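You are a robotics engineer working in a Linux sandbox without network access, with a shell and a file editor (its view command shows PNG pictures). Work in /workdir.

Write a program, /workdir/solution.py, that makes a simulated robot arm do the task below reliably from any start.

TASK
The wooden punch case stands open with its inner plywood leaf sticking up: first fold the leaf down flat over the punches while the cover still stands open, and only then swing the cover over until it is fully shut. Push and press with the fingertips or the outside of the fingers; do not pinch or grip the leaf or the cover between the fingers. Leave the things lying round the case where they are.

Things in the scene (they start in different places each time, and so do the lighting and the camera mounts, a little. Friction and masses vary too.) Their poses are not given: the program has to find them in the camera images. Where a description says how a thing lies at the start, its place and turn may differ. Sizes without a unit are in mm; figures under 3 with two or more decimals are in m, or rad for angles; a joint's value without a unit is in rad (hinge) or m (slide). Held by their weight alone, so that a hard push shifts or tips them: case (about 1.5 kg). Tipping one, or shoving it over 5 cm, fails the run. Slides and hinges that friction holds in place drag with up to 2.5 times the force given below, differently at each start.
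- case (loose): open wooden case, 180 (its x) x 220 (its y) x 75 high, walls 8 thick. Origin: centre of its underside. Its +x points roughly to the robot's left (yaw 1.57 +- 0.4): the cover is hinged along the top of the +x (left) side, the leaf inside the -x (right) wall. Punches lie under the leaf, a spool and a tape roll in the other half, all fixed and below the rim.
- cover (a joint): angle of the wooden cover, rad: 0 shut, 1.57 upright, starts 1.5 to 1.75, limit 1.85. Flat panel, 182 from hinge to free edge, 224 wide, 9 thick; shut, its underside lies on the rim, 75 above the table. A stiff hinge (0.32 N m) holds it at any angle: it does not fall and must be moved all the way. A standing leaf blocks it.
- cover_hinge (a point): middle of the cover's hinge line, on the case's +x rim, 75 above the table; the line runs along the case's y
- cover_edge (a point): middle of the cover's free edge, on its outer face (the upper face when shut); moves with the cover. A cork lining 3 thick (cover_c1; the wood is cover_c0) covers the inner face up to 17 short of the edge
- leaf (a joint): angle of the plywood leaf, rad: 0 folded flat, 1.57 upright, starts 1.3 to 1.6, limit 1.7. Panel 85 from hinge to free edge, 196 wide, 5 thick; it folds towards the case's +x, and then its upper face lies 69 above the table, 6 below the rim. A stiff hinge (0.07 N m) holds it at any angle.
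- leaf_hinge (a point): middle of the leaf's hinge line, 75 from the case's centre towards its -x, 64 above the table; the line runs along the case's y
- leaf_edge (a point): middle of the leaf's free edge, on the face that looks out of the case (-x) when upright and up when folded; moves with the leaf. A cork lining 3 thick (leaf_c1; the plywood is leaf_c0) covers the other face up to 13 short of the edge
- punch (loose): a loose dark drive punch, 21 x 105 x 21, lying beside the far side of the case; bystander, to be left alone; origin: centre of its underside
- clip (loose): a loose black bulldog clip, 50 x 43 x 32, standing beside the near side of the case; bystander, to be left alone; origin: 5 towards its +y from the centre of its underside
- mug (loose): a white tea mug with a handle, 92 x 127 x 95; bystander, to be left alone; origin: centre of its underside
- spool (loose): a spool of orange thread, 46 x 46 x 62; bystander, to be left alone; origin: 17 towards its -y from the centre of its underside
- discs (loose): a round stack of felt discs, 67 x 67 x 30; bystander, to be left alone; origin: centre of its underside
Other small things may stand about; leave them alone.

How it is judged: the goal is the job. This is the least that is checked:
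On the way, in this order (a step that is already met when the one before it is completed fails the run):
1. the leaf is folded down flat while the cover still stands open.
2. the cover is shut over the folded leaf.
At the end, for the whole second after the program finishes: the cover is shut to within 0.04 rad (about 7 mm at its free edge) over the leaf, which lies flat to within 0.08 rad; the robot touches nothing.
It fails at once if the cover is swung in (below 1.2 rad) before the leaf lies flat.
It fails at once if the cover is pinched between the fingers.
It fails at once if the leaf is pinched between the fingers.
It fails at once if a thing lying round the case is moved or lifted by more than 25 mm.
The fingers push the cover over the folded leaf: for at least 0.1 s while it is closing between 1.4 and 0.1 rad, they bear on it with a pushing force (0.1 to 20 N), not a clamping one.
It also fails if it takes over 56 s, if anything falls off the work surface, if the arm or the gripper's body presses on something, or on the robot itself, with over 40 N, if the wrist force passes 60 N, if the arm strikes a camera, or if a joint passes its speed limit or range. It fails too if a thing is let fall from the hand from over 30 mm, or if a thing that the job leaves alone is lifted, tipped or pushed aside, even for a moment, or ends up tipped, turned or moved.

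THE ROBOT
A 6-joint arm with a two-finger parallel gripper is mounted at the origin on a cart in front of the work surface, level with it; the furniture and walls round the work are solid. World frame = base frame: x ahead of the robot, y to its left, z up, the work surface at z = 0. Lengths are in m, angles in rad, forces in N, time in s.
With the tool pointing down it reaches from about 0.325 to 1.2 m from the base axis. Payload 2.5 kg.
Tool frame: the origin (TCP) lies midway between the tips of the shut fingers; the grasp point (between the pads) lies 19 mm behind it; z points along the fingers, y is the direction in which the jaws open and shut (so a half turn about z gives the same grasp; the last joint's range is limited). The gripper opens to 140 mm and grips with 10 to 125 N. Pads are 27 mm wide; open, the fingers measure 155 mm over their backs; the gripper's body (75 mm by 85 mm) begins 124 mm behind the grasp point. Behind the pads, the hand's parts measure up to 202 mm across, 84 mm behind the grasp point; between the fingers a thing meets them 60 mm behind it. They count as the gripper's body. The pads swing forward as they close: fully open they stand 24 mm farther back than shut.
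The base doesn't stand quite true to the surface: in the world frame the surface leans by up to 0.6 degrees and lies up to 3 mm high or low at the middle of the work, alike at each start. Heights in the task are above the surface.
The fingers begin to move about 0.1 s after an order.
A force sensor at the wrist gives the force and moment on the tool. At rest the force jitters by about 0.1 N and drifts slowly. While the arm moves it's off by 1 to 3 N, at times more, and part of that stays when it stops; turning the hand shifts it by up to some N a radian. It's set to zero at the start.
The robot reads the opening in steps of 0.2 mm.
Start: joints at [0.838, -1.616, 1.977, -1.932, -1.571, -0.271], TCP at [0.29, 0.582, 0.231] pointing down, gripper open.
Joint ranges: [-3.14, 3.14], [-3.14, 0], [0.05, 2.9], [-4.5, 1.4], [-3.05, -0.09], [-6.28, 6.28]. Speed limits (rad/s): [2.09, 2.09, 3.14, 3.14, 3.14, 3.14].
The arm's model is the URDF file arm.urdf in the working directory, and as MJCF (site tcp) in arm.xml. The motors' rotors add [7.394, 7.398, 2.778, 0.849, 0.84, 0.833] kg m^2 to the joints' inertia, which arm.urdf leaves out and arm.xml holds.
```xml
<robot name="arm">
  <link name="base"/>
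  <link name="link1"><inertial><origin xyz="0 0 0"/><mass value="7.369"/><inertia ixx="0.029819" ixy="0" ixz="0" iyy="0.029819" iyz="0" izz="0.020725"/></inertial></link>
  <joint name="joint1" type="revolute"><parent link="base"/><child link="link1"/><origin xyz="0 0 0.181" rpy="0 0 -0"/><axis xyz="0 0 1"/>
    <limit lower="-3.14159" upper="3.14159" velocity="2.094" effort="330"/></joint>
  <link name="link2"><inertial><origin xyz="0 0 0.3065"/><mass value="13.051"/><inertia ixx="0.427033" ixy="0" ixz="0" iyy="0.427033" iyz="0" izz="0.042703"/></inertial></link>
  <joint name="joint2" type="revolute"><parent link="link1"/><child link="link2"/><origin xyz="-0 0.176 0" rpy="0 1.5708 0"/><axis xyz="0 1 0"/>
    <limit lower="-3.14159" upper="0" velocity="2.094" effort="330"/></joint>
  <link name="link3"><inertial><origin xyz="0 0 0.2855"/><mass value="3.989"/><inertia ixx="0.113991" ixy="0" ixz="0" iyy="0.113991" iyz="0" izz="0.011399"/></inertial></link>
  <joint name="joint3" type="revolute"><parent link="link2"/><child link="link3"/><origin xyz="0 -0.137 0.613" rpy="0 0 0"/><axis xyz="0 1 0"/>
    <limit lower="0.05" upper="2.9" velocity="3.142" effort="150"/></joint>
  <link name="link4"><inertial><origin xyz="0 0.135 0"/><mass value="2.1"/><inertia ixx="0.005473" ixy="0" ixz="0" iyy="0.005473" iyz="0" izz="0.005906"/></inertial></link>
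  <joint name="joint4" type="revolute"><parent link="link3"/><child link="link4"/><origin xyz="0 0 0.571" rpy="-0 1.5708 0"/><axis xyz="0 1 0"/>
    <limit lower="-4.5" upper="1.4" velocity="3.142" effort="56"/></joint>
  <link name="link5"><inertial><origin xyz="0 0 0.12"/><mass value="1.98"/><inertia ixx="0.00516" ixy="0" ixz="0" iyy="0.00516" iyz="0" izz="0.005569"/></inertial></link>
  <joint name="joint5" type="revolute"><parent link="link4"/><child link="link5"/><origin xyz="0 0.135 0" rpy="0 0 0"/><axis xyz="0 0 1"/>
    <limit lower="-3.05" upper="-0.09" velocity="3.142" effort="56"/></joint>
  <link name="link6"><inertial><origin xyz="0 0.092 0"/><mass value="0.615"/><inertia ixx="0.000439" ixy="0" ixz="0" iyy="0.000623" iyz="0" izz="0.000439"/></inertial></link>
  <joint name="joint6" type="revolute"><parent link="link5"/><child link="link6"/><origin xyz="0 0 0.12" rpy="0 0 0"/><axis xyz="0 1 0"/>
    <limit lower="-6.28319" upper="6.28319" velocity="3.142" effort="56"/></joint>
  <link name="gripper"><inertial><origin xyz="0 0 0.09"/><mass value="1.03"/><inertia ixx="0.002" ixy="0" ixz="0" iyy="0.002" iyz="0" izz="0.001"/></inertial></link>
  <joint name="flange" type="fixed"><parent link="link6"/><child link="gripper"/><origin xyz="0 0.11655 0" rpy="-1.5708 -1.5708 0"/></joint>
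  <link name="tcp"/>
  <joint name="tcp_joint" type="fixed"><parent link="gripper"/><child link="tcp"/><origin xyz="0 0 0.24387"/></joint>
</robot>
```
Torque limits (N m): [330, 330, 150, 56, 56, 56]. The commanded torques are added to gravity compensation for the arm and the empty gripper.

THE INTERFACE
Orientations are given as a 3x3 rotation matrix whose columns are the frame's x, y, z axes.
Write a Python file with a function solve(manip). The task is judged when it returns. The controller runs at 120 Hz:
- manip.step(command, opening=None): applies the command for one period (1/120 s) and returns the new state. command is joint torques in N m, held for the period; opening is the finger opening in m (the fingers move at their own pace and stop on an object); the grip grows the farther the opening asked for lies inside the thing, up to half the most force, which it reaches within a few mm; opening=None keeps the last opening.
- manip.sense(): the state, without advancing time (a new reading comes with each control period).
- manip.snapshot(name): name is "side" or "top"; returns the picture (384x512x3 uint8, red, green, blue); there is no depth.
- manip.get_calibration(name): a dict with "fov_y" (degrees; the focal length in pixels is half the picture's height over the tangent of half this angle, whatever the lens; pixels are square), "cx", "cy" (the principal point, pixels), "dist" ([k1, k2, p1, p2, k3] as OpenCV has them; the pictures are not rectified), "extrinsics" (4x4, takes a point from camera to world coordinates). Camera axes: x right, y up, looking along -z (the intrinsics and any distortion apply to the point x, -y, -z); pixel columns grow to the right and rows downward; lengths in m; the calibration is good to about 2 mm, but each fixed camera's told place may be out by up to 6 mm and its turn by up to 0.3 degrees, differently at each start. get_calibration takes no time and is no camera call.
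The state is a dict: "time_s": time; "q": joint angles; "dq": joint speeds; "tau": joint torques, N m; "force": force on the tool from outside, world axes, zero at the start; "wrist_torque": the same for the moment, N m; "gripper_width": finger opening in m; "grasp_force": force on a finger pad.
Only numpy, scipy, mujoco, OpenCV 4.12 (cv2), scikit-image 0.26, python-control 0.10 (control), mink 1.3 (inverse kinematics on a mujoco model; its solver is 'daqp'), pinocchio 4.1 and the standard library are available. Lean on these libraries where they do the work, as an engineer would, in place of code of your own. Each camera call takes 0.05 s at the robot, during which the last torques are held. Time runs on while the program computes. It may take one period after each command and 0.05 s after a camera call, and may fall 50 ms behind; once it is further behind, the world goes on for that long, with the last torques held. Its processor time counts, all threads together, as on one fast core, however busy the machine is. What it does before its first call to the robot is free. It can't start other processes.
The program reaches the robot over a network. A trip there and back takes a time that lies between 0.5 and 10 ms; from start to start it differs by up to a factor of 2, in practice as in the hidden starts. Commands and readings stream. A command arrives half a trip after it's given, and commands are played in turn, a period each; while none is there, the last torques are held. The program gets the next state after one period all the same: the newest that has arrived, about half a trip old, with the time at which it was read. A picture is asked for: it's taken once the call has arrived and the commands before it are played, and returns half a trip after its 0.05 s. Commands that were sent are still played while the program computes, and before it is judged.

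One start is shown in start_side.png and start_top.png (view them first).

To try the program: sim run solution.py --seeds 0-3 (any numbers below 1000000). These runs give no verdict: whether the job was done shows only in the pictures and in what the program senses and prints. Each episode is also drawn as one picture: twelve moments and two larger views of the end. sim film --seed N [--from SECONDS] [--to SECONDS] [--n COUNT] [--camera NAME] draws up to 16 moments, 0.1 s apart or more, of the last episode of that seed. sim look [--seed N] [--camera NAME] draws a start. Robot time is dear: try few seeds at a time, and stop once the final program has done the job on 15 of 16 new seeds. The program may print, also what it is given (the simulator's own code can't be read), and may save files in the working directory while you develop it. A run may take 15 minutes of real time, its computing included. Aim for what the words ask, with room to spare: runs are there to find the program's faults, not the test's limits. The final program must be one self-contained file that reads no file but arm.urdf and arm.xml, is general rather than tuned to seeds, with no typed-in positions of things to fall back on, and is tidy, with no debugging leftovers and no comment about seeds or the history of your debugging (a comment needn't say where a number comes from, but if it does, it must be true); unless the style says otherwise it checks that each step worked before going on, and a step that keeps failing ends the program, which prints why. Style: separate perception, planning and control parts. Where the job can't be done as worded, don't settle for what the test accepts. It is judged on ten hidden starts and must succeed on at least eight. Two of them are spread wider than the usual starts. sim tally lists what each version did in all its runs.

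View /workdir/start_side.png

View /workdir/start_top.png

```bash
cd /workdir; ls -la; cat arm.xml; sim --help; nproc
```

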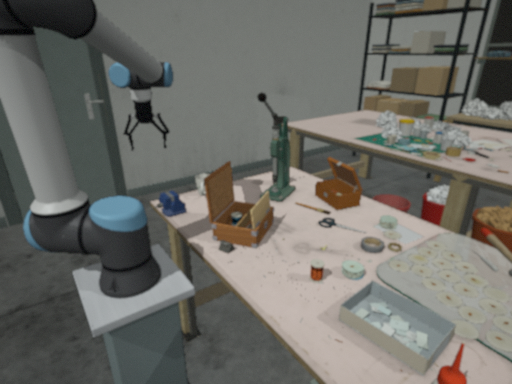

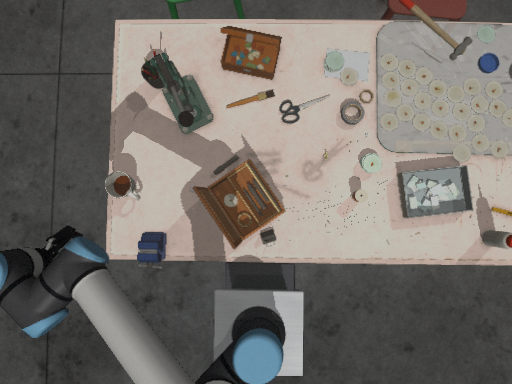

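```text
total 588
drwxr-xr-x  3 agent agent   4096 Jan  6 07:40 .
drwxr-xr-x 23 root  root    4096 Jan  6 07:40 ..
-rw-r--r--  1 agent agent   2862 Jan  1  1970 arm.urdf
-rw-r--r--  1 agent agent   1916 Jan  1  1970 arm.xml
drwxr-xr-x  2 agent agent   4096 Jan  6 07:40 pics
-rw-r--r--  1 agent agent 277489 Jan  1  1970 start_side.png
-rw-r--r--  1 agent agent 300599 Jan  1  1970 start_top.png
<mujoco model="arm">
  <compiler angle="radian" eulerseq="XYZ"/>
  <worldbody>
    <body name="link1" pos="0 0 0.181" euler="0 0 -0">
      <joint name="joint1" axis="0 0 1" range="-3.14159 3.14159" armature="7.39"/>
      <inertial pos="0 0 0" mass="7.369" fullinertia="0.029819 0.029819 0.020725 0 0 0"/>
      <body name="link2" pos="-0 0.176 0" euler="0 1.5708 0">
        <joint name="joint2" axis="0 1 0" range="-3.14159 0" armature="7.4"/>
        <inertial pos="0 0 0.3065" mass="13.051" fullinertia="0.427033 0.427033 0.042703 0 0 0"/>
        <body name="link3" pos="0 -0.137 0.613" euler="0 0 0">
          <joint name="joint3" axis="0 1 0" range="0.05 2.9" armature="2.78"/>
          <inertial pos="0 0 0.2855" mass="3.989" fullinertia="0.113991 0.113991 0.011399 0 0 0"/>
          <body name="link4" pos="0 0 0.571" euler="-0 1.5708 0">
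            <joint name="joint4" axis="0 1 0" range="-4.5 1.4" armature="0.849"/>
            <inertial pos="0 0.135 0" mass="2.1" fullinertia="0.005473 0.005473 0.005906 0 0 0"/>
            <body name="link5" pos="0 0.135 0" euler="0 0 0">
              <joint name="joint5" axis="0 0 1" range="-3.05 -0.09" armature="0.84"/>
              <inertial pos="0 0 0.12" mass="1.98" fullinertia="0.00516 0.00516 0.005569 0 0 0"/>
              <body name="link6" pos="0 0 0.12" euler="0 0 0">
                <joint name="joint6" axis="0 1 0" range="-6.28319 6.28319" armature="0.833"/>
                <inertial pos="0 0.092 0" mass="0.615" fullinertia="0.000439 0.000623 0.000439 0 0 0"/>
                <body name="gripper" pos="0 0.11655 0" euler="-1.5708 -1.5708 0">
                  <inertial pos="0 0 0.090" mass="1.03" diaginertia="0.002 0.002 0.001"/>
                  <site name="tcp" pos="0 0 0.24387"/>
                </body>
              </body>
            </body>
          </body>
        </body>
      </body>
    </body>
  </worldbody>
</mujoco>usage: sim [-h] {run,look,film,tally} ...

positional arguments:
  {run,look,film,tally}

options:
  -h, --help            show this help message and exit
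4
```

```bash
cd /workdir; sim run --help; sim look --help; sim film --help; sim tally; ls pics; python -c "
import cv2
a=cv2.imread('start_top.png')[130:270,170:310];b=cv2.imread('start_side.png')[135:275,170:310]
import numpy as np
cv2.imwrite('/tmp/z.png',cv2.resize(np.hstack([a,b]),None,fx=5,fy=5,interpolation=cv2.INTER_CUBIC))"
```

View /tmp/z.png

```text
usage: sim run [-h] [--seeds SEEDS] [--film] program

positional arguments:
  program

options:
  -h, --help     show this help message and exit
  --seeds SEEDS
  --film
usage: sim look [-h] [--seed SEED] [--camera CAMERA]

options:
  -h, --help       show this help message and exit
  --seed SEED
  --camera CAMERA
usage: sim film [-h] [--seed SEED] [--from START] [--to STOP] [--n N]
                [--camera CAMERA]

options:
  -h, --help       show this help message and exit
  --seed SEED
  --from START
  --to STOP
  --n N
  --camera CAMERA
no runs yet
```

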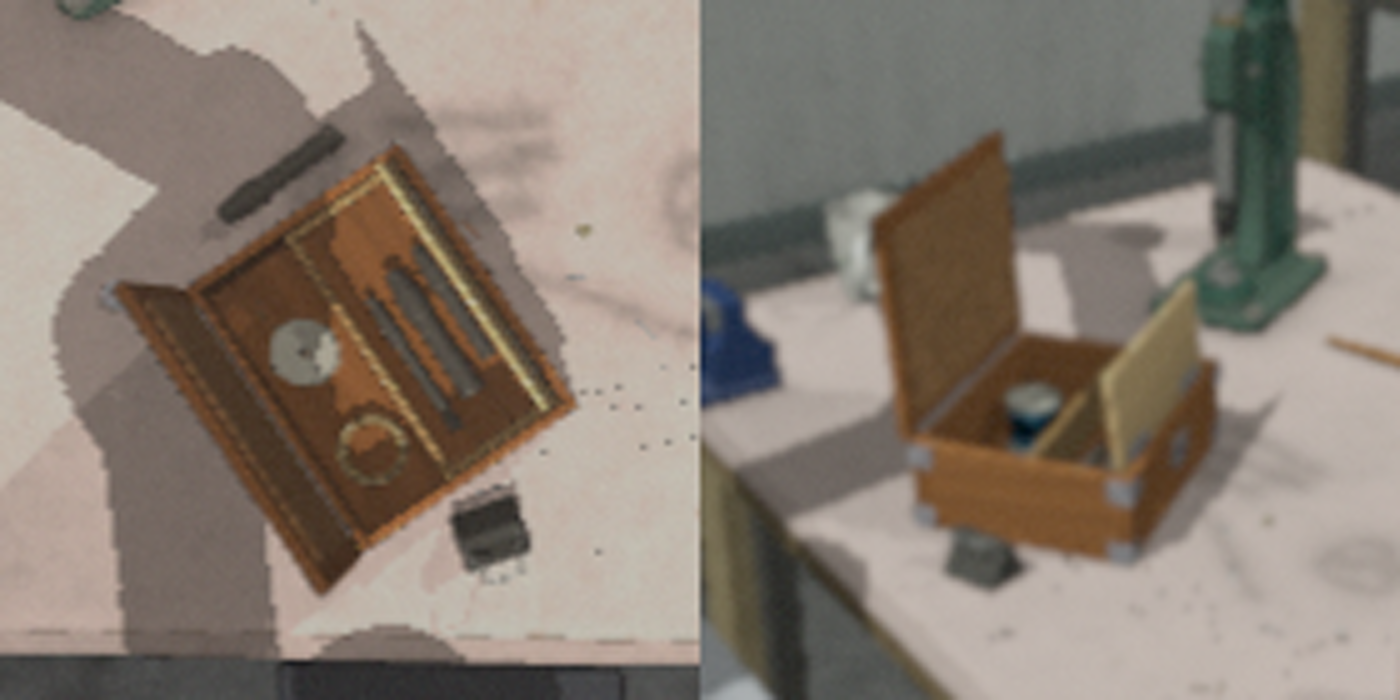

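```bash
cd /workdir; mkdir -p data; cat > cap.py <<'E'
import numpy as np, pickle, time, os
def solve(m):
    d={}
    for n in ('top','side'):
        d[n]=m.snapshot(n); d['c'+n]=m.get_calibration(n)
    d['s']=m.sense()
    k=len(os.listdir('data'))
    pickle.dump(d,open('data/%03d_%d.pkl'%(k,int(time.time()*1000)%100000),'wb'))
    print(d['ctop'],d['cside'],d['s'])
E
time sim run cap.py --seeds 0-7; ls data pics; time sim look --seed 20
```

```text
seed 0: ran (1.4 s)
  peaks (forces smoothed over 0.04 s; joint_speed as a share of its limit): {'wrist_N': 0.42, 'joint_speed': 0.0}
  printed:
    {'fov_y': 49.81936715799328, 'cx': 250.8607821368282, 'cy': 184.37097884377607, 'dist': array([-0.04404242,  0.        ,  0.        ,  0.        ,  0.        ]), 'extrinsics': array([[ 0.00268126,  0.99807539, -0.06195418,  0.43492511],
           [-0.99997813,  0.00305059,  0.00586759,  0.03749291],
           [ 0.00604529,  0.06193709,  0.99806175,  1.47671425],
           [ 0.        ,  0.        ,  0.        ,  1.        ]])} {'fov_y': 59.03601595596853, 'cx': 254.39048893495564, 'cy': 195.67233691209518, 'dist': array([0.03081914, 0.        , 0.        , 0.        , 0.        ]), 'extrinsics': array([[ 0.80872089,  0.25089505, -0.5319983 , -0.19885851],
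           [-0.58792721,  0.31764034, -0.74393965, -0.9749308 ],
           [-0.01766665,  0.91441582,  0.40439041,  0.69579463],
           [ 0.        ,  0.        ,  0.        ,  1.        ]])} {'time_s': 0.1, 'q': array([ 0.83799737, -1.61593344,  1.97830352, -1.9316107 , -1.57080105,
           -0.27099769]), 'dq': array([-1.52713150e-03, -1.24129700e-05, -1.63920780e-03, -5.38939011e-04,
           -3.61245647e-03, -1.11593243e-03]), 'tau': array([ 9.42304557e-02, -4.00726633e+01, -4.46991254e+01, -4.26372773e+00,
            1.71824827e-02,  5.07179551e-03]), 'force': array([-0.00126679, -0.05692775,  0.00759313]), 'wrist_torque': array([ 0.00391645,  0.00460999, -0.00402778]), 'grasp_force': 0.0, 'gripper_width': 0.140063}
seed 1: ran (1.4 s)
  peaks (forces smoothed over 0.04 s; joint_speed as a share of its limit): {'wrist_N': 0.42, 'joint_speed': 0.0}
  printed:
    {'fov_y': 49.81936715799328, 'cx': 250.8607821368282, 'cy': 184.37097884377607, 'dist': array([-0.04404242,  0.        ,  0.        ,  0.        ,  0.        ]), 'extrinsics': array([[-0.0193231 ,  0.99911417, -0.03738315,  0.4347088 ],
           [-0.99975977, -0.01892168,  0.01106206,  0.02678208],
           [ 0.01034491,  0.03758792,  0.99923978,  1.47227869],
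           [ 0.        ,  0.        ,  0.        ,  1.        ]])} {'fov_y': 59.03601595596853, 'cx': 254.39048893495564, 'cy': 195.67233691209518, 'dist': array([0.03081914, 0.        , 0.        , 0.        , 0.        ]), 'extrinsics': array([[ 0.81458803,  0.25641753, -0.52028492, -0.18131498],
           [-0.5800153 ,  0.35181887, -0.73471473, -0.96983389],
           [-0.00534769,  0.90026303,  0.43531353,  0.71900365],
           [ 0.        ,  0.        ,  0.        ,  1.        ]])} {'time_s': 0.1, 'q': array([ 0.83800143, -1.61593699,  1.97830223, -1.9316138 , -1.57080289,
           -0.27099709]), 'dq': array([-0.0001777 ,  0.00040238,  0.00142001,  0.00025205, -0.00194833,
            0.00067799]), 'tau': array([ 9.79942778e-02, -4.00773049e+01, -4.47048984e+01, -4.26566677e+00,
            9.60624065e-03, -1.63091768e-03]), 'force': array([ 0.09524536, -0.00786016,  0.00385858]), 'wrist_torque': array([ 0.00262897, -0.00101328,  0.00609554]), 'grasp_force': 0.0, 'gripper_width': 0.140063}
seed 2: ran (1.4 s)
  peaks (forces smoothed over 0.04 s; joint_speed as a share of its limit): {'wrist_N': 0.42, 'joint_speed': 0.0}
  printed:
    {'fov_y': 49.81936715799328, 'cx': 250.8607821368282, 'cy': 184.37097884377607, 'dist': array([-0.04404242,  0.        ,  0.        ,  0.        ,  0.        ]), 'extrinsics': array([[-2.94181323e-02,  9.97792152e-01, -5.95432247e-02,
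             4.20932471e-01],
           [-9.99567186e-01, -2.93728774e-02,  1.63533770e-03,
             1.93885403e-02],
           [-1.17228717e-04,  5.95655622e-02,  9.98224389e-01,
             1.50115853e+00],
           [ 0.00000000e+00,  0.00000000e+00,  0.00000000e+00,
             1.00000000e+00]])} {'fov_y': 59.03601595596853, 'cx': 254.39048893495564, 'cy': 195.67233691209518, 'dist': array([0.03081914, 0.        , 0.        , 0.        , 0.        ]), 'extrinsics': array([[ 0.81937397,  0.24001174, -0.52059645, -0.17622773],
           [-0.57308801,  0.32075001, -0.75411509, -0.97490877],
           [-0.01401516,  0.91624986,  0.40036206,  0.7141222 ],
           [ 0.        ,  0.        ,  0.        ,  1.        ]])} {'time_s': 0.1, 'q': array([ 0.83800213, -1.61593814,  1.97830518, -1.93160825, -1.57079634,
           -0.27100065]), 'dq': array([ 0.00033406, -0.00081539, -0.00192402,  0.00014306,  0.0034307 ,
            0.00084382]), 'tau': array([ 9.75464833e-02, -4.00853004e+01, -4.47040921e+01, -4.26610303e+00,
            1.01384557e-02,  4.08964015e-03]), 'force': array([ 0.03384905, -0.02758359, -0.1178421 ]), 'wrist_torque': array([-0.00251494,  0.00758651,  0.00083491]), 'grasp_force': 0.0, 'gripper_width': 0.140063}
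seed 3: ran (1.4 s)
  peaks (forces smoothed over 0.04 s; joint_speed as a share of its limit): {'wrist_N': 0.42, 'joint_speed': 0.0}
  printed:
    {'fov_y': 49.81936715799328, 'cx': 250.8607821368282, 'cy': 184.37097884377607, 'dist': array([-0.04404242,  0.        ,  0.        ,  0.        ,  0.        ]), 'extrinsics': array([[-1.25168305e-02,  9.98897467e-01, -4.52457584e-02,
             4.36191252e-01],
           [-9.99920604e-01, -1.24381787e-02,  2.01944983e-03,
             1.89394147e-02],
           [ 1.45444849e-03,  4.52674432e-02,  9.98973845e-01,
             1.49610291e+00],
           [ 0.00000000e+00,  0.00000000e+00,  0.00000000e+00,
             1.00000000e+00]])} {'fov_y': 59.03601595596853, 'cx': 254.39048893495564, 'cy': 195.67233691209518, 'dist': array([0.03081914, 0.        , 0.        , 0.        , 0.        ]), 'extrinsics': array([[ 0.8228265 ,  0.21163545, -0.52741539, -0.19926957],
           [-0.5673506 ,  0.35933315, -0.7409406 , -0.97738055],
           [ 0.03270854,  0.908895  ,  0.41574034,  0.71079138],
           [ 0.        ,  0.        ,  0.        ,  1.        ]])} {'time_s': 0.1, 'q': array([ 0.83799731, -1.61593189,  1.97830227, -1.93160696, -1.57079744,
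           -0.27099808]), 'dq': array([ 2.37164586e-03,  1.61091521e-03, -5.52670008e-04,  2.31487672e-03,
           -5.23961575e-04, -1.37717939e-05]), 'tau': array([ 9.89506331e-02, -4.00826165e+01, -4.47053946e+01, -4.26504567e+00,
            6.05976971e-03, -5.14091685e-03]), 'force': array([-0.05349067, -0.00650932, -0.04695776]), 'wrist_torque': array([ 0.00403391,  0.00254991, -0.00326382]), 'grasp_force': 0.0, 'gripper_width': 0.140063}
seed 4: ran (1.4 s)
  peaks (forces smoothed over 0.04 s; joint_speed as a share of its limit): {'wrist_N': 0.42, 'joint_speed': 0.0}
  printed:
    {'fov_y': 49.81936715799328, 'cx': 250.8607821368282, 'cy': 184.37097884377607, 'dist': array([-0.04404242,  0.        ,  0.        ,  0.        ,  0.        ]), 'extrinsics': array([[-0.03294748,  0.99740155, -0.06406723,  0.43690454],
           [-0.99939715, -0.03217572,  0.013041  ,  0.02497339],
           [ 0.01094571,  0.06445828,  0.99786037,  1.46888827],
           [ 0.        ,  0.        ,  0.        ,  1.        ]])} {'fov_y': 59.03601595596853, 'cx': 254.39048893495564, 'cy': 195.67233691209518, 'dist': array([0.03081914, 0.        , 0.        , 0.        , 0.        ]), 'extrinsics': array([[ 0.81322975,  0.22297376, -0.53753146, -0.19229877],
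           [-0.58146994,  0.34856611, -0.73511521, -0.968561  ],
           [ 0.02345385,  0.91037595,  0.41311687,  0.71954162],
           [ 0.        ,  0.        ,  0.        ,  1.        ]])} {'time_s': 0.1, 'q': array([ 0.83800026, -1.61594054,  1.97831105, -1.93160913, -1.57079512,
           -0.27100146]), 'dq': array([ 0.00010338, -0.00208122,  0.00018643, -0.00111176,  0.0005393 ,
            0.00211161]), 'tau': array([ 9.59382741e-02, -4.00762395e+01, -4.47007936e+01, -4.25676218e+00,
            9.49396997e-03,  5.99712382e-03]), 'force': array([-0.04274452, -0.01685132, -0.02047058]), 'wrist_torque': array([-0.00158239,  0.00160289, -0.00486963]), 'grasp_force': 0.0, 'gripper_width': 0.140063}
seed 5: ran (1.4 s)
  peaks (forces smoothed over 0.04 s; joint_speed as a share of its limit): {'wrist_N': 0.42, 'joint_speed': 0.0}
  printed:
    {'fov_y': 49.81936715799328, 'cx': 250.8607821368282, 'cy': 184.37097884377607, 'dist': array([-0.04404242,  0.        ,  0.        ,  0.        ,  0.        ]), 'extrinsics': array([[-0.01988158,  0.99733692, -0.07016969,  0.41127356],
           [-0.99977787, -0.01934103,  0.00837459,  0.02529399],
           [ 0.00699513,  0.0703206 ,  0.99749992,  1.49885254],
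           [ 0.        ,  0.        ,  0.        ,  1.        ]])} {'fov_y': 59.03601595596853, 'cx': 254.39048893495564, 'cy': 195.67233691209518, 'dist': array([0.03081914, 0.        , 0.        , 0.        , 0.        ]), 'extrinsics': array([[ 0.83063477,  0.2390446 , -0.50289518, -0.17033561],
           [-0.55659537,  0.33093673, -0.76202525, -0.98009182],
           [-0.01573154,  0.91287379,  0.40793867,  0.70494861],
           [ 0.        ,  0.        ,  0.        ,  1.        ]])} {'time_s': 0.1, 'q': array([ 0.8379873 , -1.61593783,  1.97830361, -1.93160803, -1.57079815,
           -0.27099908]), 'dq': array([-0.00147833,  0.00133033, -0.00062204, -0.00017465, -0.00012145,
           -0.00162626]), 'tau': array([ 9.42693423e-02, -4.00842405e+01, -4.47038145e+01, -4.25733951e+00,
            1.24292029e-02, -6.88249434e-04]), 'force': array([ 0.03753754,  0.02722658, -0.06739183]), 'wrist_torque': array([-0.0002931 , -0.00627751,  0.00124977]), 'grasp_force': 0.0, 'gripper_width': 0.140063}
seed 6: ran (1.4 s)
  peaks (forces smoothed over 0.04 s; joint_speed as a share of its limit): {'wrist_N': 0.42, 'joint_speed': 0.0}
  printed:
    {'fov_y': 49.81936715799328, 'cx': 250.8607821368282, 'cy': 184.37097884377607, 'dist': array([-0.04404242,  0.        ,  0.        ,  0.        ,  0.        ]), 'extrinsics': array([[ 2.38922706e-02,  9.98087111e-01, -5.70199807e-02,
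             4.19052037e-01],
           [-9.99713639e-01,  2.39298787e-02, -2.32419911e-05,
             6.57463749e-03],
           [ 1.34128369e-03,  5.70042077e-02,  9.98373037e-01,
             1.49984863e+00],
           [ 0.00000000e+00,  0.00000000e+00,  0.00000000e+00,
             1.00000000e+00]])} {'fov_y': 59.03601595596853, 'cx': 254.39048893495564, 'cy': 195.67233691209518, 'dist': array([0.03081914, 0.        , 0.        , 0.        , 0.        ]), 'extrinsics': array([[ 0.82324775,  0.22795202, -0.51990481, -0.19605114],
           [-0.56760262,  0.34586647, -0.74713027, -0.97988135],
           [ 0.00950779,  0.91017265,  0.41411996,  0.72004161],
           [ 0.        ,  0.        ,  0.        ,  1.        ]])} {'time_s': 0.1, 'q': array([ 0.83799649, -1.61593896,  1.97831185, -1.93160685, -1.57080406,
           -0.27099736]), 'dq': array([ 0.00042686,  0.00198823, -0.0024028 ,  0.00099891, -0.00049383,
           -0.00021159]), 'tau': array([ 9.09451674e-02, -4.00813780e+01, -4.47039466e+01, -4.26046888e+00,
            1.37560921e-02,  2.59109289e-03]), 'force': array([-0.02984162, -0.06178779,  0.02256474]), 'wrist_torque': array([-0.00203559, -0.00453447, -0.00311678]), 'grasp_force': 0.0, 'gripper_width': 0.140063}
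seed 7: ran (1.4 s)
  peaks (forces smoothed over 0.04 s; joint_speed as a share of its limit): {'wrist_N': 0.42, 'joint_speed': 0.0}
  printed:
    {'fov_y': 49.81936715799328, 'cx': 250.8607821368282, 'cy': 184.37097884377607, 'dist': array([-0.04404242,  0.        ,  0.        ,  0.        ,  0.        ]), 'extrinsics': array([[-0.01585653,  0.99892371, -0.04358896,  0.43603428],
           [-0.99938744, -0.01447351,  0.03186318,  0.03569273],
           [ 0.031198  ,  0.0440675 ,  0.99854131,  1.46896161],
           [ 0.        ,  0.        ,  0.        ,  1.        ]])} {'fov_y': 59.03601595596853, 'cx': 254.39048893495564, 'cy': 195.67233691209518, 'dist': array([0.03081914, 0.        , 0.        , 0.        , 0.        ]), 'extrinsics': array([[ 0.82762768,  0.20179619, -0.52374681, -0.19704929],
           [-0.56076367,  0.33720342, -0.75619968, -0.99397245],
           [ 0.024011  ,  0.91954997,  0.39223886,  0.69014133],
           [ 0.        ,  0.        ,  0.        ,  1.        ]])} {'time_s': 0.1, 'q': array([ 0.83800457, -1.61593206,  1.9783001 , -1.93161181, -1.57079497,
           -0.2709934 ]), 'dq': array([ 0.00199006,  0.00169618, -0.00243195, -0.00100254, -0.00047679,
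            0.00072615]), 'tau': array([ 9.97291351e-02, -4.00794428e+01, -4.47077600e+01, -4.26483349e+00,
            7.51734888e-03, -3.09575863e-03]), 'force': array([ 0.07522499, -0.02633015, -0.07145594]), 'wrist_torque': array([ 0.00496242, -0.00665345, -0.00205833]), 'grasp_force': 0.0, 'gripper_width': 0.140063}
8 run
data:
000_4852.pkl
001_4892.pkl
002_4900.pkl
003_4914.pkl
004_10536.pkl
005_10545.pkl
006_10630.pkl
007_10989.pkl

pics:
picture: /workdir/pics/look_1.png

real	0m13.590s
user	0m0.026s
sys	0m0.011s

real	0m2.343s
user	0m0.028s
sys	0m0.004s
```

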